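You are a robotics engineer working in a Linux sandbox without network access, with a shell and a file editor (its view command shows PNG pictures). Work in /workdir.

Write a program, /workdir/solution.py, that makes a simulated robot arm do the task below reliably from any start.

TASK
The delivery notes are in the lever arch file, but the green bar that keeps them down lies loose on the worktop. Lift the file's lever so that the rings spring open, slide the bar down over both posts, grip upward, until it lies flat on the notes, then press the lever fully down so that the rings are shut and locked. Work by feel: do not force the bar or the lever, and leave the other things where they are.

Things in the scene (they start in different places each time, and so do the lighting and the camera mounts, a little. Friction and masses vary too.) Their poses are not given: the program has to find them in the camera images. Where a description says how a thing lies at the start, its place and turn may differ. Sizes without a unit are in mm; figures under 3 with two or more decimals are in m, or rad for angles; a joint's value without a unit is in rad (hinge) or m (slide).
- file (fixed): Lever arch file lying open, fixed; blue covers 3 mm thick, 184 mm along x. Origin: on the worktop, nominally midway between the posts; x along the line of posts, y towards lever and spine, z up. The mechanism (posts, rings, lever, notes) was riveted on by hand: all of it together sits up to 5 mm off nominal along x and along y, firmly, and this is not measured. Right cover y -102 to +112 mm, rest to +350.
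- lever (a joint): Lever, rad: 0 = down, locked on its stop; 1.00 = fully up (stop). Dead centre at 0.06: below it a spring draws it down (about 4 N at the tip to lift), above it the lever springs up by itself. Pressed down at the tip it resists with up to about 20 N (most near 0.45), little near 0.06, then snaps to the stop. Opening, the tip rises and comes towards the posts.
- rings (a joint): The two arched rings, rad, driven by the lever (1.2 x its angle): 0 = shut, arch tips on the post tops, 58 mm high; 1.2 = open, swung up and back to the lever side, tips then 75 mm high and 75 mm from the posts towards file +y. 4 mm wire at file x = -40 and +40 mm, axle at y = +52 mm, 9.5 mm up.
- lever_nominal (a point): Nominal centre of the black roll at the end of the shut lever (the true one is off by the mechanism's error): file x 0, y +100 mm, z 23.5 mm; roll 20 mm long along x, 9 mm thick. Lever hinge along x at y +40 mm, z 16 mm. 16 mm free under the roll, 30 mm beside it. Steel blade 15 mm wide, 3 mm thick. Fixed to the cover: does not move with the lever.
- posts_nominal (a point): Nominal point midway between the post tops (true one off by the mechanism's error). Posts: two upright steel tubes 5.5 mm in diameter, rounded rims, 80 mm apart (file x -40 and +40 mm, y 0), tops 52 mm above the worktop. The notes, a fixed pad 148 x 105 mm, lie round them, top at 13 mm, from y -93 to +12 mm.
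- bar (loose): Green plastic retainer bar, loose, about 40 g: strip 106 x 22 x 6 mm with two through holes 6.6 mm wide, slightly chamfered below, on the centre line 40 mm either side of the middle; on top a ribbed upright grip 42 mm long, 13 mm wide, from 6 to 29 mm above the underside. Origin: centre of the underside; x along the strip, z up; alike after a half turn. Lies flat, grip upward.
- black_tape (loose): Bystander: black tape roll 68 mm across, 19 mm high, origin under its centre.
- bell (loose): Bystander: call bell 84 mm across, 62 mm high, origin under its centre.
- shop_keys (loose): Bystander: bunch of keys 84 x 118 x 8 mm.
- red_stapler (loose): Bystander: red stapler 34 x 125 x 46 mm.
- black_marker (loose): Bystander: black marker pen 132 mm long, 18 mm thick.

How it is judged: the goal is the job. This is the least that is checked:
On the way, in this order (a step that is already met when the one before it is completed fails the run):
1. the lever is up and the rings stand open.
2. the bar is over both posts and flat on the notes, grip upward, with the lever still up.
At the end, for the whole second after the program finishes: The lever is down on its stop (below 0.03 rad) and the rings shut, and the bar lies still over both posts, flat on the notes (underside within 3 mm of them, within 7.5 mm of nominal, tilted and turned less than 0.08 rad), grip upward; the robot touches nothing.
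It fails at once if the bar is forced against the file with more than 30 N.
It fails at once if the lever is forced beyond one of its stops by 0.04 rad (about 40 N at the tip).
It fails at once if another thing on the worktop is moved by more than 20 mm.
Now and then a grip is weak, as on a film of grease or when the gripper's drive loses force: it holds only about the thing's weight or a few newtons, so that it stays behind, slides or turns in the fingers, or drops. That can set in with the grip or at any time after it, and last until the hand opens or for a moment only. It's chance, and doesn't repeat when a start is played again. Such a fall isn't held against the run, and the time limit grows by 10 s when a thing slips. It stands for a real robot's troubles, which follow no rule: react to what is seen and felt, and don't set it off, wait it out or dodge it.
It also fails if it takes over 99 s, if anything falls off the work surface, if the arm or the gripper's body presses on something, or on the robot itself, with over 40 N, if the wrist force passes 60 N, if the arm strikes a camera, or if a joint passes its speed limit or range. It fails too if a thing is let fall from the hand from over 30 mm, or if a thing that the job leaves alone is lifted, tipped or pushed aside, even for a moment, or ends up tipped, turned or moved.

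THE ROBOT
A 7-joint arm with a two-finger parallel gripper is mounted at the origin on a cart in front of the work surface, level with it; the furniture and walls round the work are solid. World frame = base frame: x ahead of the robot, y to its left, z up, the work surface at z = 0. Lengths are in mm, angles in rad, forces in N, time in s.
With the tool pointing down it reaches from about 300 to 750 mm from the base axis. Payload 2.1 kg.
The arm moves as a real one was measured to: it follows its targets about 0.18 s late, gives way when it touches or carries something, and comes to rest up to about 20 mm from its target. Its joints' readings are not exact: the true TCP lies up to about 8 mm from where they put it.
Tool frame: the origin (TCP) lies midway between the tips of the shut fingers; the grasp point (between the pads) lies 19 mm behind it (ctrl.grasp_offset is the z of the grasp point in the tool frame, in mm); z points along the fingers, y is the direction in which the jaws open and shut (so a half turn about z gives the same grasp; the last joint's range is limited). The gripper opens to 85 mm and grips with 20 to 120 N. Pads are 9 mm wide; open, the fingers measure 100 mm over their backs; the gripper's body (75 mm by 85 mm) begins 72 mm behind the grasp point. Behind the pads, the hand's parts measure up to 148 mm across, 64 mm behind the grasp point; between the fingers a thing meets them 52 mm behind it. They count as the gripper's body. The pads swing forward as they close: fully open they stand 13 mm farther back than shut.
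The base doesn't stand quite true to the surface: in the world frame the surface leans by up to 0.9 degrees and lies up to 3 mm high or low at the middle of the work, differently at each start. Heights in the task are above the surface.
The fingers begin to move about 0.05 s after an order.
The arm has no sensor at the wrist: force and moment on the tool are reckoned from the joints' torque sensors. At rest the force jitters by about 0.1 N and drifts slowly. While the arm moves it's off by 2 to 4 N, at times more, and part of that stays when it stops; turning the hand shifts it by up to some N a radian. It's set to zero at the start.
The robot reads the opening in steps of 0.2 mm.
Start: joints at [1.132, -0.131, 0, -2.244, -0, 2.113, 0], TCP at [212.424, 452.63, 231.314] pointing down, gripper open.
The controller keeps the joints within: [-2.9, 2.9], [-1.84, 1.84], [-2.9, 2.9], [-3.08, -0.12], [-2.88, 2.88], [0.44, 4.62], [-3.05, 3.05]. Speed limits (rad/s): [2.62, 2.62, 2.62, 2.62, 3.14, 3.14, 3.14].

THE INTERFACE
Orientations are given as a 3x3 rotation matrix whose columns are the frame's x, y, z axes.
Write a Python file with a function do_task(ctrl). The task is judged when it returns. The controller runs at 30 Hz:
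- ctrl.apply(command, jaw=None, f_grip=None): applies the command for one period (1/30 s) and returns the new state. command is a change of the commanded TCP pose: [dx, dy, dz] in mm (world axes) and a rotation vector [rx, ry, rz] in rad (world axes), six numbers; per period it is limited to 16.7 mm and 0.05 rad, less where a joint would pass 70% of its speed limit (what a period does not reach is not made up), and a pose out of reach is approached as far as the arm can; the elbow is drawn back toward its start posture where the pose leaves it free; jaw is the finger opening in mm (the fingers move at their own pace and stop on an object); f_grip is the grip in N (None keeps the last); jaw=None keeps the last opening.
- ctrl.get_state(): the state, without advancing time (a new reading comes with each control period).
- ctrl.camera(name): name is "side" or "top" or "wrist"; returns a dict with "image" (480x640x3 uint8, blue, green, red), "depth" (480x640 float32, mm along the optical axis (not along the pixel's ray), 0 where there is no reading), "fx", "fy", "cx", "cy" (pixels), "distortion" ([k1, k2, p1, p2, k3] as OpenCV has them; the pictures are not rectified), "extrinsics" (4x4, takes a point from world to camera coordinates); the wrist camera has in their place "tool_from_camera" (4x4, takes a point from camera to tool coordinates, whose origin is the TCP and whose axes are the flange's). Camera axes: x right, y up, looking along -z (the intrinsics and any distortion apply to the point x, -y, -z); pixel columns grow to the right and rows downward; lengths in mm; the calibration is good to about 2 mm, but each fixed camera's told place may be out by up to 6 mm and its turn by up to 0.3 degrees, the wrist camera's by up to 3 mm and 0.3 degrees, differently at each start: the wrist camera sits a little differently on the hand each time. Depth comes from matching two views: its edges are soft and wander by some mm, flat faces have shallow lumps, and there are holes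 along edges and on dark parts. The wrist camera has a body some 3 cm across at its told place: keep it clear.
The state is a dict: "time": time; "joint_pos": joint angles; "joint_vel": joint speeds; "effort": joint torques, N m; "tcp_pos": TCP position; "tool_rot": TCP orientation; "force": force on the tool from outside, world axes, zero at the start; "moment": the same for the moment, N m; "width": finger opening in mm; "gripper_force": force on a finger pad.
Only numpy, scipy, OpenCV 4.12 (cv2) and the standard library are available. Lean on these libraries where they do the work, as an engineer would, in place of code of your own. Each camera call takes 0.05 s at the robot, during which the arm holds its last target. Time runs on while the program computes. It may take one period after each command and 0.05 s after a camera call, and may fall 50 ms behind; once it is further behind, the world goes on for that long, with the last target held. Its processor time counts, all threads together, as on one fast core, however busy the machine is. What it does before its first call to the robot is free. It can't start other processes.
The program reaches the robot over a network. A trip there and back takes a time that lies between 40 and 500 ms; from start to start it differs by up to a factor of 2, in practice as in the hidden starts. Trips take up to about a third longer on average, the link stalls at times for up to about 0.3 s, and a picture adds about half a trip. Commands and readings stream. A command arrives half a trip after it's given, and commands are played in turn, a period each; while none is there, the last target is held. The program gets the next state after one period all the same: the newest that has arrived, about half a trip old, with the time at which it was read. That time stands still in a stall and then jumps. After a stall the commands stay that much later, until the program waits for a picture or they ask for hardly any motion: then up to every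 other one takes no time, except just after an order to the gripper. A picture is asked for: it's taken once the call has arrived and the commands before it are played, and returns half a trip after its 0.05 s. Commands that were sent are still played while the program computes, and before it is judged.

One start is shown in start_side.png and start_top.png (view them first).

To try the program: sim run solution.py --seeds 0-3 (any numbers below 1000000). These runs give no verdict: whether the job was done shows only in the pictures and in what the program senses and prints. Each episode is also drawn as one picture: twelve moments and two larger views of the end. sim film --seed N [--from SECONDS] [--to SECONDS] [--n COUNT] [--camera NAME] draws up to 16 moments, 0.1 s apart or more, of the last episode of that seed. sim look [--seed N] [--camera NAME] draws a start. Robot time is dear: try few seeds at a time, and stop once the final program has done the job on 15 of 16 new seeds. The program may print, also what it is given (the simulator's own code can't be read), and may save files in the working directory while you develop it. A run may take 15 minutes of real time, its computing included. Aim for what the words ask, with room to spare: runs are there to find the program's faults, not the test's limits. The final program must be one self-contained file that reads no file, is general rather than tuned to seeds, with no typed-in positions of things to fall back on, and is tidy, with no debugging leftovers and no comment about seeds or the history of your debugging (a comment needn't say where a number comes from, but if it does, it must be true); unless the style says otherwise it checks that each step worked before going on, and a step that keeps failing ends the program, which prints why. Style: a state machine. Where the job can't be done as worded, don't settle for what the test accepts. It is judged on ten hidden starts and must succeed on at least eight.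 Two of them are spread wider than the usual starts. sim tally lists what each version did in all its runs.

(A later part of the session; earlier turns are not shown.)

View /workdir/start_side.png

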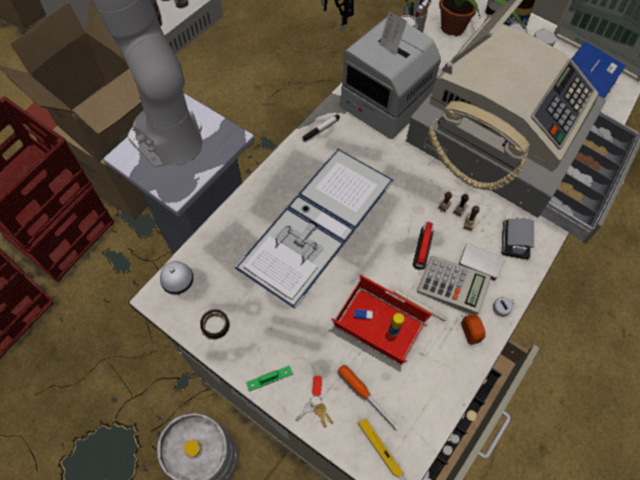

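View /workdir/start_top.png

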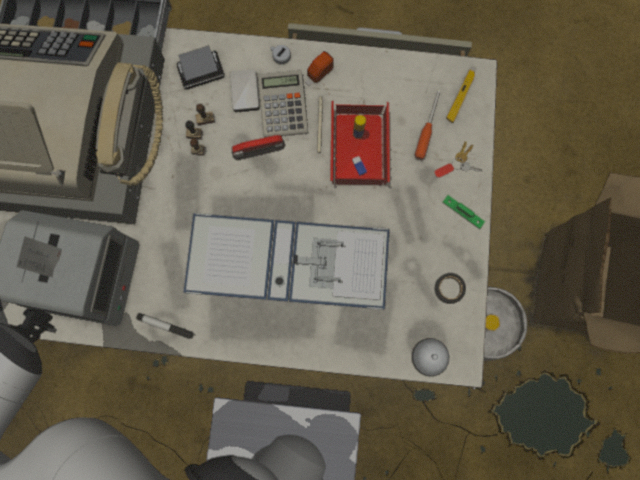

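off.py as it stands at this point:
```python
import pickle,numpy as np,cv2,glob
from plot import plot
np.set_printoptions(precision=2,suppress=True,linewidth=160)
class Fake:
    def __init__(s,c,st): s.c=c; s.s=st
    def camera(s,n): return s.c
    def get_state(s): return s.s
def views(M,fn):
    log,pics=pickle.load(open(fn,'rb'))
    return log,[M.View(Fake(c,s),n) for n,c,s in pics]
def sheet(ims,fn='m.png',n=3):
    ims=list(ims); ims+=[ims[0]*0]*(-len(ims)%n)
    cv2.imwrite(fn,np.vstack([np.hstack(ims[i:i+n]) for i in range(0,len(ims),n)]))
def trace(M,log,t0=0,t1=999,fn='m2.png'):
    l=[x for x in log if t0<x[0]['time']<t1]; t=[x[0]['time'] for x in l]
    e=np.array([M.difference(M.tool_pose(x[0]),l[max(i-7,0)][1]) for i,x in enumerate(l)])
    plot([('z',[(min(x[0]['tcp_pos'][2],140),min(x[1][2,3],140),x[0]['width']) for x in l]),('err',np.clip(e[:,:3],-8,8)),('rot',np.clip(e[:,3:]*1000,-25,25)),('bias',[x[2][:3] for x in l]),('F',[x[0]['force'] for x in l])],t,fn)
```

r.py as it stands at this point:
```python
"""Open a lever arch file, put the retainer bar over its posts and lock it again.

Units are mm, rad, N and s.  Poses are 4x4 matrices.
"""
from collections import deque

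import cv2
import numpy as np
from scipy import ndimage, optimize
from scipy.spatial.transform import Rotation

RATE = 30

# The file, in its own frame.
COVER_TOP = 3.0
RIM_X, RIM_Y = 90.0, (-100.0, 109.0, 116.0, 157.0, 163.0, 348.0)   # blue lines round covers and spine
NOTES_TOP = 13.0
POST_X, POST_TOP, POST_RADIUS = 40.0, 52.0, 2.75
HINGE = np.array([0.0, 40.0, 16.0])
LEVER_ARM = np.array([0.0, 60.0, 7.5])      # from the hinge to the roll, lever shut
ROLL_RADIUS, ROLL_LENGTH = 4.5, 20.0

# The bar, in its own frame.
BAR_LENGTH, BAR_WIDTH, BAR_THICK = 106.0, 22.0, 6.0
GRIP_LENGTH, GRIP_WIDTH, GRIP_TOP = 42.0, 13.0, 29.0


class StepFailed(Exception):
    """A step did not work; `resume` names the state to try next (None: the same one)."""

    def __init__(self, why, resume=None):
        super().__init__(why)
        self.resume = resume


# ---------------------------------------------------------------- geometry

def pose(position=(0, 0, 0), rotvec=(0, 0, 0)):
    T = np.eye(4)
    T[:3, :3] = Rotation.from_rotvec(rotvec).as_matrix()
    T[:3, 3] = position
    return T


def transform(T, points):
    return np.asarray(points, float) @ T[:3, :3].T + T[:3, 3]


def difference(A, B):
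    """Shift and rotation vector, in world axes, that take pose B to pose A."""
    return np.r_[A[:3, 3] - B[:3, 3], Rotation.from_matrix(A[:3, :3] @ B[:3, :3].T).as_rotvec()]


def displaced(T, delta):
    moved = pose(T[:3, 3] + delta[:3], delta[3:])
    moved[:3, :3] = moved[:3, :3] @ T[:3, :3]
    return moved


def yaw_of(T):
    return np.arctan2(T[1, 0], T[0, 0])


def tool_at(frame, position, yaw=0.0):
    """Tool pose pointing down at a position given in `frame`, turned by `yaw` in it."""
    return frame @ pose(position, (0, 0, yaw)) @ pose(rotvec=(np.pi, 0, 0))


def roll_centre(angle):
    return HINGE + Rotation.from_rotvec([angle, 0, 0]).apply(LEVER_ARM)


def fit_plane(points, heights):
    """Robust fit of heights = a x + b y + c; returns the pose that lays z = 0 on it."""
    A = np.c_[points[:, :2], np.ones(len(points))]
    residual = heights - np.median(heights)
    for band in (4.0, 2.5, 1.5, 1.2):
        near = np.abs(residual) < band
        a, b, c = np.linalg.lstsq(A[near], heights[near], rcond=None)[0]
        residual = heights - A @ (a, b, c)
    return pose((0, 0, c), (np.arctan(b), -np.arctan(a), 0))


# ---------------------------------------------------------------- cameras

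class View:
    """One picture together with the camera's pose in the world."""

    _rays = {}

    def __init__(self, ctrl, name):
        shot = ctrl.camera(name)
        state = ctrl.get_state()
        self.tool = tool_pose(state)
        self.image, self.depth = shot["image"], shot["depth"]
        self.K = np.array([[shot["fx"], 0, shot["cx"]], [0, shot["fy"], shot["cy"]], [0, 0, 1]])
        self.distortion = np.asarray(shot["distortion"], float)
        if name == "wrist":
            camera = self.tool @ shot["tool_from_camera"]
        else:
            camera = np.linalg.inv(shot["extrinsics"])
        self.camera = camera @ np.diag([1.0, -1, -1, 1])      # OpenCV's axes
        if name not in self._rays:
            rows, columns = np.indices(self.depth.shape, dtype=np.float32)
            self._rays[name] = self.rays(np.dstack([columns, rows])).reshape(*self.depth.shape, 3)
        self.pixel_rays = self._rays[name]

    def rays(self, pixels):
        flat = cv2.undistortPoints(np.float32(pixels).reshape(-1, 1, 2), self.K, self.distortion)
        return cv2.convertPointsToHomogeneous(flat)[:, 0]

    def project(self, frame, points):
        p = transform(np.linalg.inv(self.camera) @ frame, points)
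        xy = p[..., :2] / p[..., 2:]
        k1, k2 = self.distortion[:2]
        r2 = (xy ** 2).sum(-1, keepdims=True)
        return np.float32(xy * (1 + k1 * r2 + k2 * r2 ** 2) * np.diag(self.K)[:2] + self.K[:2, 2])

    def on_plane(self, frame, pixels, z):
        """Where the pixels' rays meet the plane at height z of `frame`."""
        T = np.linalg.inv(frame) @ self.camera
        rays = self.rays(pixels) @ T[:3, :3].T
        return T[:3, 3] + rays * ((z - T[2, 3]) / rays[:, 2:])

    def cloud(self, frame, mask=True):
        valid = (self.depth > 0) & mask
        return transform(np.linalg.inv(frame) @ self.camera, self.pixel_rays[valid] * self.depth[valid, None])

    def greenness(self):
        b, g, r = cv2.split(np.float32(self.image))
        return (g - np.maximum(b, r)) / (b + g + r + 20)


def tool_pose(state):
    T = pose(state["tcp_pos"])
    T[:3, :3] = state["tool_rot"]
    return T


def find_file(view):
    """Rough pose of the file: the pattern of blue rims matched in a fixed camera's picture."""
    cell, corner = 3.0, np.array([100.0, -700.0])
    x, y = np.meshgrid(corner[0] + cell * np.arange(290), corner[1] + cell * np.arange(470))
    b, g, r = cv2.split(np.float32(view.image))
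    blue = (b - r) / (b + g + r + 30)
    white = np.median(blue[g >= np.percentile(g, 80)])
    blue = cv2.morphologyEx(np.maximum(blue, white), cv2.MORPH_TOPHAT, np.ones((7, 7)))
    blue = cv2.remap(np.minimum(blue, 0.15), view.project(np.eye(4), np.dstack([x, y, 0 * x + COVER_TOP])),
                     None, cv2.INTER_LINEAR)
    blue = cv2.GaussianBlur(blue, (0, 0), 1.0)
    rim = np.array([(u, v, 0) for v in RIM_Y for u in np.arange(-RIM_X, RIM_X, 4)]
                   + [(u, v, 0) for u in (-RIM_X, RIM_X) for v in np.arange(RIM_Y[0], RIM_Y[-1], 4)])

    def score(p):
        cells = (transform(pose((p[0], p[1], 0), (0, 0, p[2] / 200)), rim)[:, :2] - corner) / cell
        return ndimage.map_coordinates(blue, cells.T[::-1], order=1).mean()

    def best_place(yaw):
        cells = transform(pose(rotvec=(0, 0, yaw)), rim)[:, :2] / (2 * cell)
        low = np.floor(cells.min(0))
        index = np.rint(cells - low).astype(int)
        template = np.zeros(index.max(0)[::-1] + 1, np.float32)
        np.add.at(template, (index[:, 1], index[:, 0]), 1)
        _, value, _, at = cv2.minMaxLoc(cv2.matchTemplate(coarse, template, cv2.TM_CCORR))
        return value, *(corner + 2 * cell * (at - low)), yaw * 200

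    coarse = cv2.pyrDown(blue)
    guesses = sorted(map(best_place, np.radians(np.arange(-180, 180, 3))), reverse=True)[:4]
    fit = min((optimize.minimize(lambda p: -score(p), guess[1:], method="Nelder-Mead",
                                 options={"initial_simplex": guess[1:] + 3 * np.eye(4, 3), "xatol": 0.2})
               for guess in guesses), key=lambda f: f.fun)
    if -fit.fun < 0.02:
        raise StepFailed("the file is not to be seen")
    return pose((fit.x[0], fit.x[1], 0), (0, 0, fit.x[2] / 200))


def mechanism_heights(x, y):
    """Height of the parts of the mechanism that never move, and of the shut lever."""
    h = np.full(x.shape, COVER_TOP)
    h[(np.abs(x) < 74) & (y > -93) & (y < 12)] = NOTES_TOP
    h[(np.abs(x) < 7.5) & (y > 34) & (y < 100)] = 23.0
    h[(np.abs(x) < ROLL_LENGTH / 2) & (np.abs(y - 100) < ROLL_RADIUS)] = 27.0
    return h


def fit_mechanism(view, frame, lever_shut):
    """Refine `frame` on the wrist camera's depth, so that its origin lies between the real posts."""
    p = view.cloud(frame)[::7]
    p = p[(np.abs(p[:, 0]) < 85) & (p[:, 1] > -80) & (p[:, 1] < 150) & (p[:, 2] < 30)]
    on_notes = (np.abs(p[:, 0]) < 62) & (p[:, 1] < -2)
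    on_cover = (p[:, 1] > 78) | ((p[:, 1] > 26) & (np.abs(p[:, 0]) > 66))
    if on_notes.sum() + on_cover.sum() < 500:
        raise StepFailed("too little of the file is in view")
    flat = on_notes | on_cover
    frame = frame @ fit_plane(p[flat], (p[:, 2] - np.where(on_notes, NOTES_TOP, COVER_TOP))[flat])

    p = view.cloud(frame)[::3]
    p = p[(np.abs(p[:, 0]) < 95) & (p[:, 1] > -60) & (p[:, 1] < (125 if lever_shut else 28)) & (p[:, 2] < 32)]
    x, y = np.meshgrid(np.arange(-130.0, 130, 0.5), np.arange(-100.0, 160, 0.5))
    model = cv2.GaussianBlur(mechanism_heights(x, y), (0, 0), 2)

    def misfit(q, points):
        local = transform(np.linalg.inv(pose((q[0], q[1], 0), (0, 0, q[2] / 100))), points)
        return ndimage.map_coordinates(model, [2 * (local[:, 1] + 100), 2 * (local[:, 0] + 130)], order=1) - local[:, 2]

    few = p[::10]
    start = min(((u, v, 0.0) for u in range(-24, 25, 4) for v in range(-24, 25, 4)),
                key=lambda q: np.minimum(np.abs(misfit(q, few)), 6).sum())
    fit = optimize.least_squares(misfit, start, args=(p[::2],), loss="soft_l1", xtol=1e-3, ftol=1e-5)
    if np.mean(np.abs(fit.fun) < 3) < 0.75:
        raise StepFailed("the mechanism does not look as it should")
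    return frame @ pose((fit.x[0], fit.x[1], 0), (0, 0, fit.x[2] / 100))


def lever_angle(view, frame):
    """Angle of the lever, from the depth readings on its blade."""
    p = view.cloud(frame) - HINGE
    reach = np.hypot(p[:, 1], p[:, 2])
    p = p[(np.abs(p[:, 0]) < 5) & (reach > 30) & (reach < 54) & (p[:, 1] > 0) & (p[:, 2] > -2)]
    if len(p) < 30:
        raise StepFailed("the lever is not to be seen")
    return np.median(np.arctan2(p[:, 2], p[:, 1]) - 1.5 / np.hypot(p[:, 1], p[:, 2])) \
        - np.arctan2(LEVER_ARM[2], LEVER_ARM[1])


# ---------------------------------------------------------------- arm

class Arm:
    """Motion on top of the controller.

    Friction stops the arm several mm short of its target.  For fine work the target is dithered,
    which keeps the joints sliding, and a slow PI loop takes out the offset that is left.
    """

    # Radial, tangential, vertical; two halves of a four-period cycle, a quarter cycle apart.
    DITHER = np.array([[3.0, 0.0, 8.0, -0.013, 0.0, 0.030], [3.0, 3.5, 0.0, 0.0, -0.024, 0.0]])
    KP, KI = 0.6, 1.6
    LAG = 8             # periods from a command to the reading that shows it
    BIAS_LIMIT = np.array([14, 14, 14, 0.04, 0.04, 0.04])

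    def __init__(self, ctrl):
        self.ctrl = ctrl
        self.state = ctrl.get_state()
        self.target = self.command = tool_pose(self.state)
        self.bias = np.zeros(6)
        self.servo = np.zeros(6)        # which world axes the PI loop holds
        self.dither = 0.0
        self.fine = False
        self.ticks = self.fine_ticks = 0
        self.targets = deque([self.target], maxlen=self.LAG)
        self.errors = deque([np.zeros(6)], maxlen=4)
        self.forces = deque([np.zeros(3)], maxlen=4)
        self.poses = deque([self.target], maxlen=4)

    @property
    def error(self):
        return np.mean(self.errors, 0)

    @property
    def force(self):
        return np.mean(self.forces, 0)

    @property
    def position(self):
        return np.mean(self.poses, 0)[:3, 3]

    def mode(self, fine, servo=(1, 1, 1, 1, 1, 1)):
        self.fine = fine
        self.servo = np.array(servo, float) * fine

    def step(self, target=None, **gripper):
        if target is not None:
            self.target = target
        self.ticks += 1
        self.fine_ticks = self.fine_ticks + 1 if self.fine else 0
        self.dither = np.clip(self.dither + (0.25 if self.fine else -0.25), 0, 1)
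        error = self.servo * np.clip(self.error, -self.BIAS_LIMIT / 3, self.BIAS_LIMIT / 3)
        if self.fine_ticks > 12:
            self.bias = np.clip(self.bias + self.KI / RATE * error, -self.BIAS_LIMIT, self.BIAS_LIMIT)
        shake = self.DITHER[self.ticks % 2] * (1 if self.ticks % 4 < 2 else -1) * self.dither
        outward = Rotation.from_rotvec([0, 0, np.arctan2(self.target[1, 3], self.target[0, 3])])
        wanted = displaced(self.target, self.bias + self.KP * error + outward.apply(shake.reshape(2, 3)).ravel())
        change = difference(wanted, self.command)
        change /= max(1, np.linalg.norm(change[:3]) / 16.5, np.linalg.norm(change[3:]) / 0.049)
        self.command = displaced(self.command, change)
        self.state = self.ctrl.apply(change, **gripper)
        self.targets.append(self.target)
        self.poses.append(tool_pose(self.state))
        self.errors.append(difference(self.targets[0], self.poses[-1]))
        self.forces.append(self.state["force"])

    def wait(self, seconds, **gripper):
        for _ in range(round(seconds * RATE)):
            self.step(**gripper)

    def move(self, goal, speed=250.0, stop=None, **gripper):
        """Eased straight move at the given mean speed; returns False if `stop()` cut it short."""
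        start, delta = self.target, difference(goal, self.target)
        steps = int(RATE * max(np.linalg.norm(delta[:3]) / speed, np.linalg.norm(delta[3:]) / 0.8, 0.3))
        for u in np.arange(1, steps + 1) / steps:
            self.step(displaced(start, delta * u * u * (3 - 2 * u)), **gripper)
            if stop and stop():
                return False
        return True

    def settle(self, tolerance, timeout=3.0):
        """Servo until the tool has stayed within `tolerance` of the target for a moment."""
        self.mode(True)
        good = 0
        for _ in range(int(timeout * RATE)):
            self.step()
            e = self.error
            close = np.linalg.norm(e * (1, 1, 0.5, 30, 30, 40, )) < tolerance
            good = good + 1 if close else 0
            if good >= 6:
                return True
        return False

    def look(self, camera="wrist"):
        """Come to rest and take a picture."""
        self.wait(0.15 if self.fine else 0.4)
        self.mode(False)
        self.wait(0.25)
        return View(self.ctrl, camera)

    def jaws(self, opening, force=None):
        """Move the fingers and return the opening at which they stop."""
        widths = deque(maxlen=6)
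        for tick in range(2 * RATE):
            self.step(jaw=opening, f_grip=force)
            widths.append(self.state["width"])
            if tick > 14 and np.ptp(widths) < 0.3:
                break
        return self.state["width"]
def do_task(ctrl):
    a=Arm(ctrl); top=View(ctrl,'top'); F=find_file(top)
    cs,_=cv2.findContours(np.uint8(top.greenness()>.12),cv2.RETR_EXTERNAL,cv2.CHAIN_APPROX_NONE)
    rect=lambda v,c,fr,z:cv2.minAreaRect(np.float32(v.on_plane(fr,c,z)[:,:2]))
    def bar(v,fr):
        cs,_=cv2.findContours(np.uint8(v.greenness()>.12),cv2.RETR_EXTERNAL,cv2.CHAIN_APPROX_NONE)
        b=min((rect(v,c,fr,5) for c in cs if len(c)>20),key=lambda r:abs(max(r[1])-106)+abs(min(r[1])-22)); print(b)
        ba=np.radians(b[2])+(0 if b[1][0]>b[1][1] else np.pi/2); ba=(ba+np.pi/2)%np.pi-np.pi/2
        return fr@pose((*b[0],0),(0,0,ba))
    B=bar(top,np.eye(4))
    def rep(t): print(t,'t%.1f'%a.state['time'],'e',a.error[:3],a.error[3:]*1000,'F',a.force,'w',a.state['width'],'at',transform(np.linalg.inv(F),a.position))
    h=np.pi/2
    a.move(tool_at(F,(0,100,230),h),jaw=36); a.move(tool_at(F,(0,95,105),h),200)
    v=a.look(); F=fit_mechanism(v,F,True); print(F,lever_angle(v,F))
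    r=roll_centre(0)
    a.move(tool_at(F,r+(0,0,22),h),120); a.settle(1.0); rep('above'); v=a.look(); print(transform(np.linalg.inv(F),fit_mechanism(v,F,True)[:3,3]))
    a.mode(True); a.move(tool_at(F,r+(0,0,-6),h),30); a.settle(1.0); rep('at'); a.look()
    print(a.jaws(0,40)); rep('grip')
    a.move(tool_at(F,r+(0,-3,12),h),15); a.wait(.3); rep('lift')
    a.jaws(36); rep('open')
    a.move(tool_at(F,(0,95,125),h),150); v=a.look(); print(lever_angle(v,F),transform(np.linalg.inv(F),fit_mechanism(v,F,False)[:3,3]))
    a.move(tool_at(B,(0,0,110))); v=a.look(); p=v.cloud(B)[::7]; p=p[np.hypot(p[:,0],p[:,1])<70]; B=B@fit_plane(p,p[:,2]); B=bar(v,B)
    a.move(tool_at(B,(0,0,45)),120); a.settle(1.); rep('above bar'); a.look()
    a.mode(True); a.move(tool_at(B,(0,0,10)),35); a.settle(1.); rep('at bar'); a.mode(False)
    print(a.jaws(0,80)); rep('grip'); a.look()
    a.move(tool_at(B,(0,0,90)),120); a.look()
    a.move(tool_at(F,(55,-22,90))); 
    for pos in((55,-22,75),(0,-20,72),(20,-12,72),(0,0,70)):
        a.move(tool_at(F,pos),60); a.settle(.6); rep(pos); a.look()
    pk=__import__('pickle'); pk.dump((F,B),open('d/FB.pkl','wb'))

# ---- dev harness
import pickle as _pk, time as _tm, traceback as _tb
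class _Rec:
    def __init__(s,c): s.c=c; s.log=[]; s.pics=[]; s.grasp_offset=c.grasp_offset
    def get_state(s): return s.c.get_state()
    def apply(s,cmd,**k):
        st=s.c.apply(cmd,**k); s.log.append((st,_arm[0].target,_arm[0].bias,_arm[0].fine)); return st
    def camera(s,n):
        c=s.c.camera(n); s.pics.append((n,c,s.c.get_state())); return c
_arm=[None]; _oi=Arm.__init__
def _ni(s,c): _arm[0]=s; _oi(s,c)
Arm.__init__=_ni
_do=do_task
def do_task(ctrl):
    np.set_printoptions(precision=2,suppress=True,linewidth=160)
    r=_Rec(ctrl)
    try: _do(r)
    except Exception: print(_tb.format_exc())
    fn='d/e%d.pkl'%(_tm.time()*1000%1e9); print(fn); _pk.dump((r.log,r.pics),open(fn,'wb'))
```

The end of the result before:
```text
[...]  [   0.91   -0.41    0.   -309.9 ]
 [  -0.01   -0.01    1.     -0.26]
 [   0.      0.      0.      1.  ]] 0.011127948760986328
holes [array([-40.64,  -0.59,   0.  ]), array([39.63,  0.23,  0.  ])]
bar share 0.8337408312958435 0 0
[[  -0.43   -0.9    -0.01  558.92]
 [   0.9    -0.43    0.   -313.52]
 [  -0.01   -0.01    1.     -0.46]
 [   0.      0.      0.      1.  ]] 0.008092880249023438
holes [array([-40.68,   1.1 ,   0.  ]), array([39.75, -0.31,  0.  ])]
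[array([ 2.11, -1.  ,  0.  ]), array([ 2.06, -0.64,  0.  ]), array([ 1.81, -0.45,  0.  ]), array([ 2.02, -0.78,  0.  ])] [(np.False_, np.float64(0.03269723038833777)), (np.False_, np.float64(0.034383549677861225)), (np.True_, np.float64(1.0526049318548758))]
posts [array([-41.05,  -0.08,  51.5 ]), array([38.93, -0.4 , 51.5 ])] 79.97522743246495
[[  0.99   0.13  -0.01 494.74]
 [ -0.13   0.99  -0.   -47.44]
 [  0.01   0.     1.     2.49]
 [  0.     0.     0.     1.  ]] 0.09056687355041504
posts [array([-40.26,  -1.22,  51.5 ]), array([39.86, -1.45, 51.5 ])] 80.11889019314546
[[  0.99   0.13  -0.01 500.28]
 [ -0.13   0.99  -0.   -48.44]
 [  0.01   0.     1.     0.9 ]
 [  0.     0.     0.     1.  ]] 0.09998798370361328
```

```bash
cd /workdir; sed -i 's/p\[:, 1\]) - 1.5 \//p[:, 1]) - 3.0 \//' core.py; cat > mk.sh <<'E'
cat core.py task.py rec.py > r.py
cat core.py task.py | grep -v '# DBG' > solution.py
E
sh mk.sh; sim run r.py --seeds 2
```

```text
seed 2: ran (46.08 s, 0.52 s of it while the program computed)
  peaks (forces smoothed over 0.04 s; joint_speed as a share of its limit): {'wrist_N': 19.21, 'joint_speed': 0.38}
  printed:
      [survey] t0.0 e [0. 0. 0.] [0. 0. 0.] F [0. 0. 0.] w 85.47 at None
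      [open_lever] t2.5 e [16.18 -2.06 -0.57] [-14.59  -4.38  24.18] F [ 0.47 -1.13 -1.33] w 34.04 at [-42.28 124.45 230.55]
    mount [ 2.04 -0.84  0.  ]
      [at roll] t7.7 e [ 0.38 -0.33 -0.35] [-1.4   1.54 -3.6 ] F [-1.41 -0.01  0.45] w 34.04 at [ -0.42 100.28  16.86]
      [lifted] t9.8 e [-0.7  -1.73  2.38] [-9.82 -3.68  4.9 ] F [-4.48 -2.2   5.21] w 17.39 at [ 0.45 94.47 35.91]
    lever 1.0028223153117948
      [pick_bar] t11.6 e [-1.95 -3.54 -1.96] [-18.97   9.67  -6.9 ] F [ 0.04 -0.7   0.81] w 34.04 at [  1.52  96.2  116.93]
    bar share 0.8411214953271028 0 0
    bar [-1.99 -9.38 -3.52 -0.01  0.02 -0.02]
      [at bar] t19.0 e [ 0.24 -0.51 -1.1 ] [2.79 1.88 0.15] F [-2.48  1.22  0.43] w 34.04 at [  95.29 -249.31    8.61]
      [aim_bar] t20.7 e [-3.09 -0.92  6.53] [-1.69 13.46 -2.83] F [-1.88 -0.82 -1.49] w 10.73 at [  98.45 -248.5    67.17]
    bar share 0.86810551558753 0 0
    slip [0.14 0.17 0.55] [-12.44   1.26  16.12]
    holes [array([-39.94,  -0.45,   0.  ]), array([41.41,  1.  ,  0.  ])]
    posts [array([-40.01,  -1.25,  51.5 ]), array([40.07, -1.56, 51.5 ])] 80.08300573804152
      [thread_bar] t23.5 e [ 0.74  0.65 -0.14] [ 1.29 -0.03  5.07] F [-2.22 -2.23  0.59] w 10.73 at [ 48.55 -24.75  76.77]
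    True
      [hover] t26.4 e [ 0.02  0.18 -0.09] [-0.58  1.18  0.06] F [-1.12 -2.88 -1.36] w 10.73 at [-0.17 -0.41 67.64]
      [in] t30.0 e [ 0.52 -0.11 -3.46] [-0.07  0.09  0.27] F [-2.38 -3.43  0.14] w 10.73 at [-0.66 -0.18 57.47]
      [seat_bar] t30.0 e [ 0.52 -0.11 -3.46] [-0.07  0.09  0.27] F [-2.38 -3.43  0.14] w 10.73 at [-0.66 -0.18 57.47]
      [seated] t33.8 e [ 1.03 -0.81 -8.31] [ 0.19 -0.75 -0.89] F [-3.33 -1.4   4.64] w 10.915 at [-1.2   0.45 20.4 ]
      [check_bar] t35.7 e [-4.68 -0.88 18.13] [-0.57  3.03 -2.38] F [-0.44 -2.04 -1.1 ] w 29.97 at [ 4.13  1.21 79.21]
    bar share 0.8448275862068966 0 0
    bar off [ 0.71 -0.58 -0.09  0.    0.    0.01] lever 1.0091231315821398
      [press_lever] t36.6 e [ 1.59 -4.6  -2.  ] [-13.38  13.25 -17.65] F [-3.03 -1.55 -0.17] w 29.97 at [  9.06  44.81 115.92]
      [press 82.0] t38.1 e [-1.02 -0.18  0.17] [-0.88 -1.47 -5.21] F [-1.02 -1.63  1.13] w 2.96 at [ 0.98 64.42 81.86]
      [press 77.2] t38.3 e [-0.77  0.35  0.2 ] [-0.45 -1.77 -3.92] F [-0.58 -1.93  0.44] w 2.96 at [ 0.81 63.85 81.68]
      [press 72.4] t38.6 e [-0.16  0.56 -3.01] [-0.27 -1.88 -3.18] F [-1.04 -2.01  0.52] w 2.96 at [ 0.26 63.58 80.55]
      [press 67.6] t38.9 e [ 0.26  0.67 -4.93] [-0.3  -1.77 -2.76] F [-0.9  -1.01  1.07] w 2.96 at [-0.11 63.43 77.68]
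      [press 62.8] t39.1 e [-0.83 -0.19 -7.46] [-0.53  1.71 -4.13] F [-1.97 -0.32  4.98] w 2.96 at [ 0.89 64.43 75.39]
      [press 58.0] t39.4 e [ -0.74   1.98 -11.8 ] [-0.23  3.62 -5.33] F [-3.03 -2.    7.55] w 2.96 at [ 1.13 65.38 74.94]
      [press 53.2] t39.7 e [ -0.76   1.23 -15.83] [-0.5   5.37 -5.99] F [-3.29 -2.07  8.68] w 2.96 at [ 1.1  66.84 74.17]
      [press 48.4] t39.9 e [ -0.82  -0.05 -19.28] [-1.39  6.98 -7.2 ] F [-4.14 -0.83  9.98] w 2.96 at [ 1.04 69.32 72.81]
      [press 43.6] t40.2 e [ -0.87  -1.28 -22.19] [-2.34  8.35 -8.6 ] F [-4.23 -1.26 11.34] w 2.96 at [ 0.97 72.53 70.92]
      [press 38.8] t40.5 e [ -0.86  -2.25 -24.71] [-3.09  9.27 -9.62] F [-3.59 -1.2  11.56] w 2.96 at [ 0.86 76.1  68.63]
      [press 34.0] t40.7 e [ -0.82  -3.37 -26.39] [ -3.9   10.76 -10.16] F [-4.66  0.38 13.02] w 2.96 at [ 0.71 80.07 65.51]
      [press 29.2] t41.0 e [ -0.77  -3.36 -28.15] [ -4.07  10.59 -10.06] F [-4.89  1.41 13.43] w 2.96 at [ 0.67 83.48 62.47]
      [press 24.4] t41.3 e [ -0.76  -4.24 -29.2 ] [ -4.23  10.02 -10.4 ] F [-4.77  1.01 14.53] w 2.96 at [ 0.57 87.18 58.72]
      [press 19.6] t41.5 e [ -0.72  -4.64 -29.92] [ -4.39   9.55 -10.48] F [-4.34  0.97 14.43] w 2.96 at [ 0.49 90.65 54.64]
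      [press 14.8] t41.8 e [ -0.71  -5.18 -29.97] [ -4.54   8.8  -10.44] F [-4.43  0.91 13.83] w 2.96 at [ 0.41 94.02 49.89]
      [press 10.1] t42.1 e [ -0.63  -6.09 -28.53] [ -4.96   7.29 -10.52] F [-4.25  2.   11.79] w 2.96 at [ 0.2  97.62 43.65]
      [press 7.0] t42.3 e [ -0.24  -6.34 -21.7 ] [-5.39  4.37 -9.76] F [-1.44 -0.01  4.03] w 2.96 at [ -0.3  100.51  32.08]
      [pressed] t42.4 e [ -0.19  -5.97 -19.92] [-5.3   3.86 -9.3 ] F [-1.99  1.3   7.96] w 2.96 at [ -0.32 100.49  29.77]
      [check_lever] t43.6 e [-3.88 -0.2  10.34] [ 1.55  4.56 -5.78] F [-0.35 -0.78  1.29] w 2.96 at [ 3.7  98.34 89.19]
    lever -0.0012968127777261002 False
    44.5 s: the bar is on the notes and the lever is locked.
    d/e214699307.pkl
seed 2 drawn, picture: /workdir/pics/film_9_2.png
1 run
```

```bash
cd /workdir; cat > v.py <<'E'
import core as M,sys
from off import *
log,V=views(M,sys.argv[1]); sheet([v.image for v in V[2:]],n=3); trace(M,log,*map(float,sys.argv[2:]))
E
python3 v.py d/e214699307.pkl 20
```

View /workdir/m.png

View /workdir/m2.png

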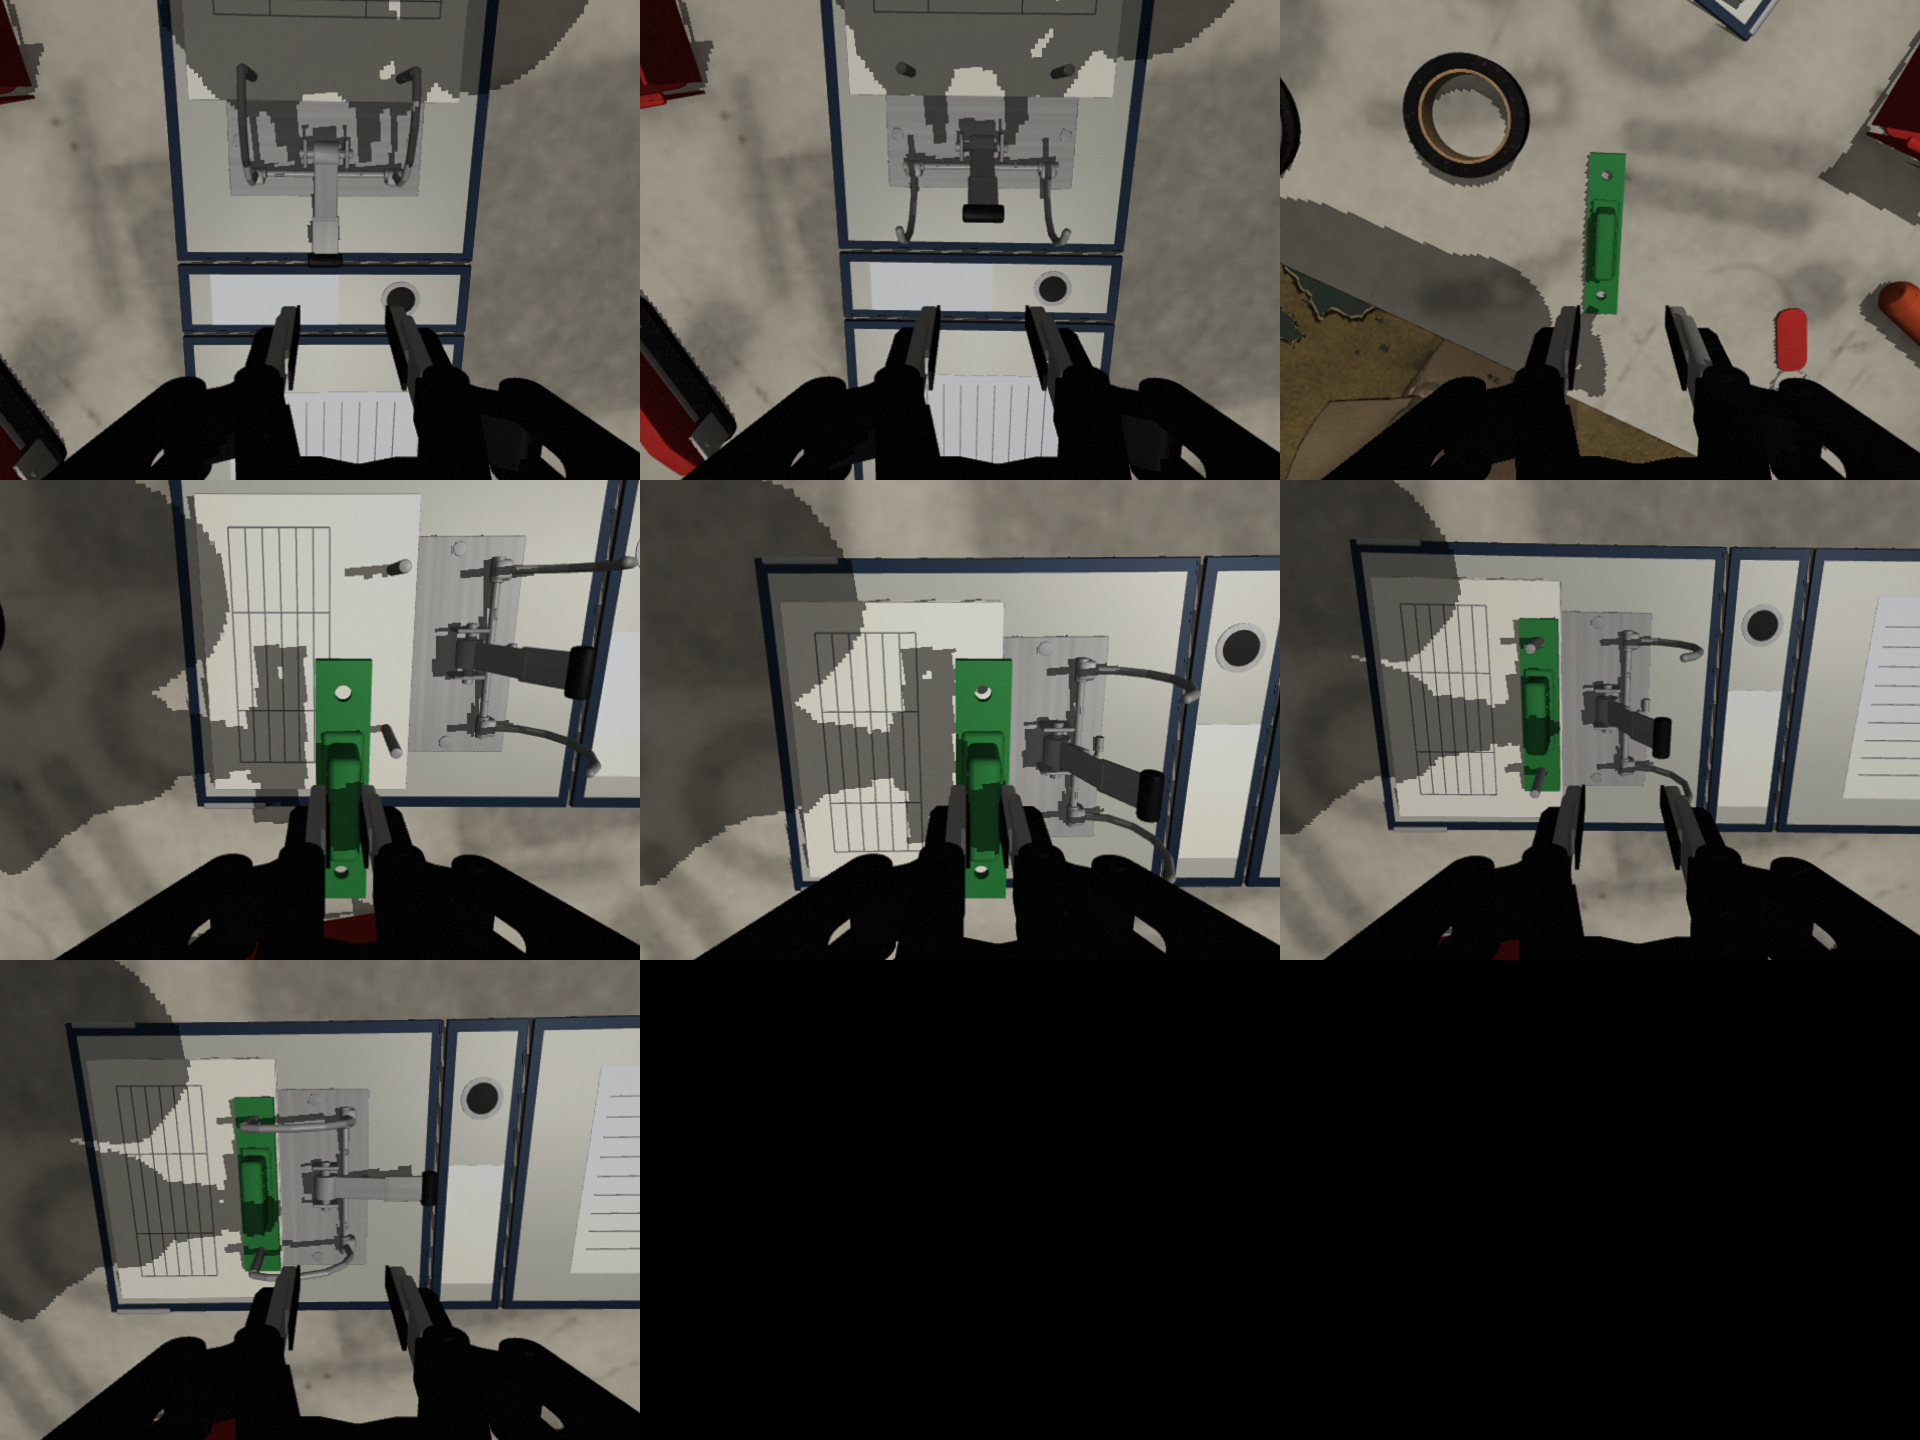

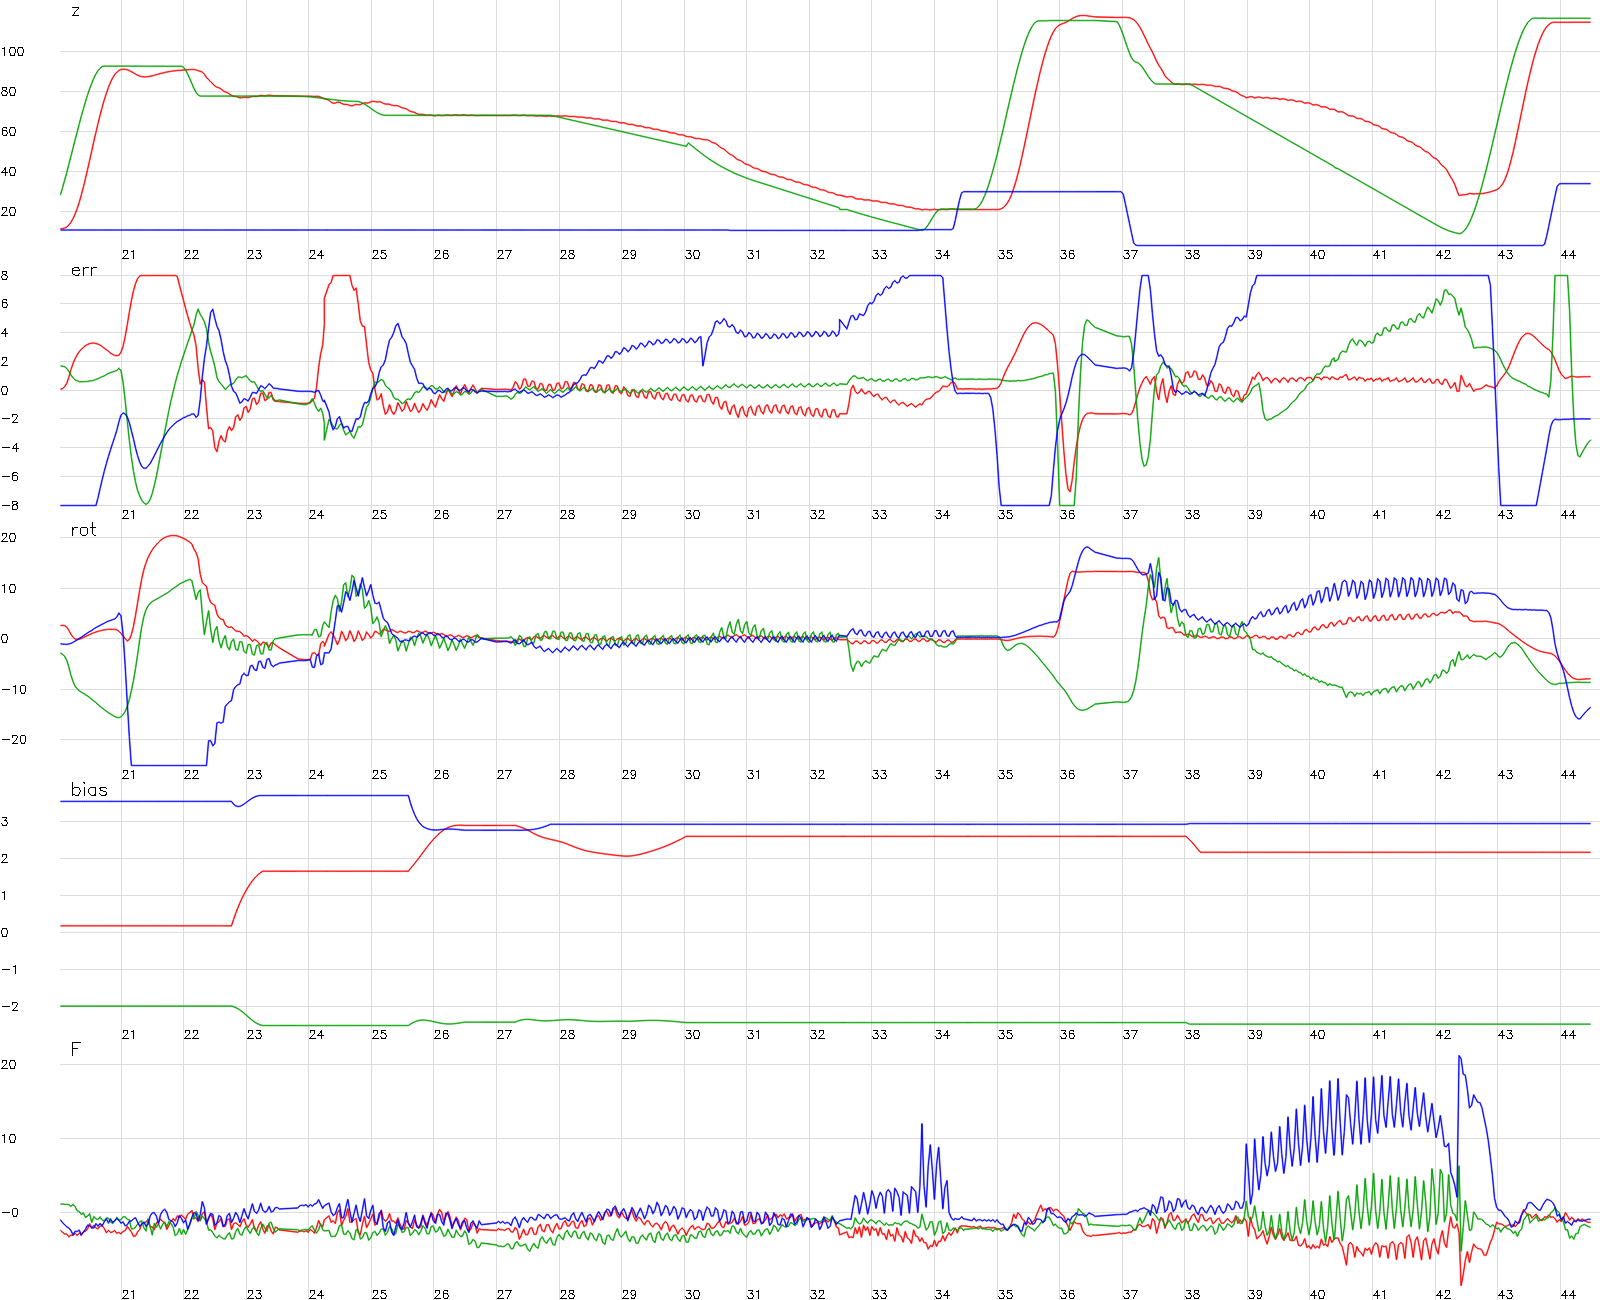

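```bash
cd /workdir; cat > t5.py <<'E'
import core as M
from off import *
log,V=views(M,'d/e214699307.pkl')
o=[]
for v in V[5:7]:
  for r in (212,392):
    f=lambda im:cv2.resize(im[r-20:r+20,322:362],None,fx=8,fy=8,interpolation=0)
    g=np.float32(v.image[...,1])-v.image[...,(0,2)].max(-1)
    o+=[f(v.image),f(cv2.cvtColor(np.uint8(np.clip(g*3,0,255)),8)),f(cv2.cvtColor(np.uint8(np.clip(v.greenness()*600,0,255)),8))]
sheet(o,n=6)
for s,*_ in log[::15]:
    if 19<s['time']<35: print('%.1f'%s['time'],s['width'],round(s['gripper_force'],1),end=' | ')
E
python3 t5.py
```

View /workdir/m.png

```text
19.1 34.04 0.0 | 19.6 10.73 25.9 | 20.1 10.73 25.9 | 20.6 10.73 25.8 | 21.1 10.73 26.4 | 21.6 10.73 26.4 | 22.1 10.73 26.4 | 22.6 10.73 26.4 | 23.1 10.73 26.4 | 23.8 10.73 26.4 | 24.3 10.73 26.4 | 24.8 10.73 26.4 | 25.3 10.73 26.4 | 25.8 10.73 26.4 | 26.3 10.73 26.4 | 27.0 10.73 26.4 | 27.5 10.73 26.4 | 28.0 10.73 26.4 | 28.5 10.73 26.4 | 29.0 10.73 26.4 | 29.5 10.73 26.3 | 30.0 10.73 26.3 | 30.5 10.73 26.3 | 31.0 10.545 26.3 | 31.5 10.545 26.3 | 32.0 10.545 26.3 | 32.5 10.545 26.3 | 33.0 10.545 27.8 | 33.5 10.545 29.9 | 34.0 10.915 26.0 | 34.5 29.97 0.0 |
```

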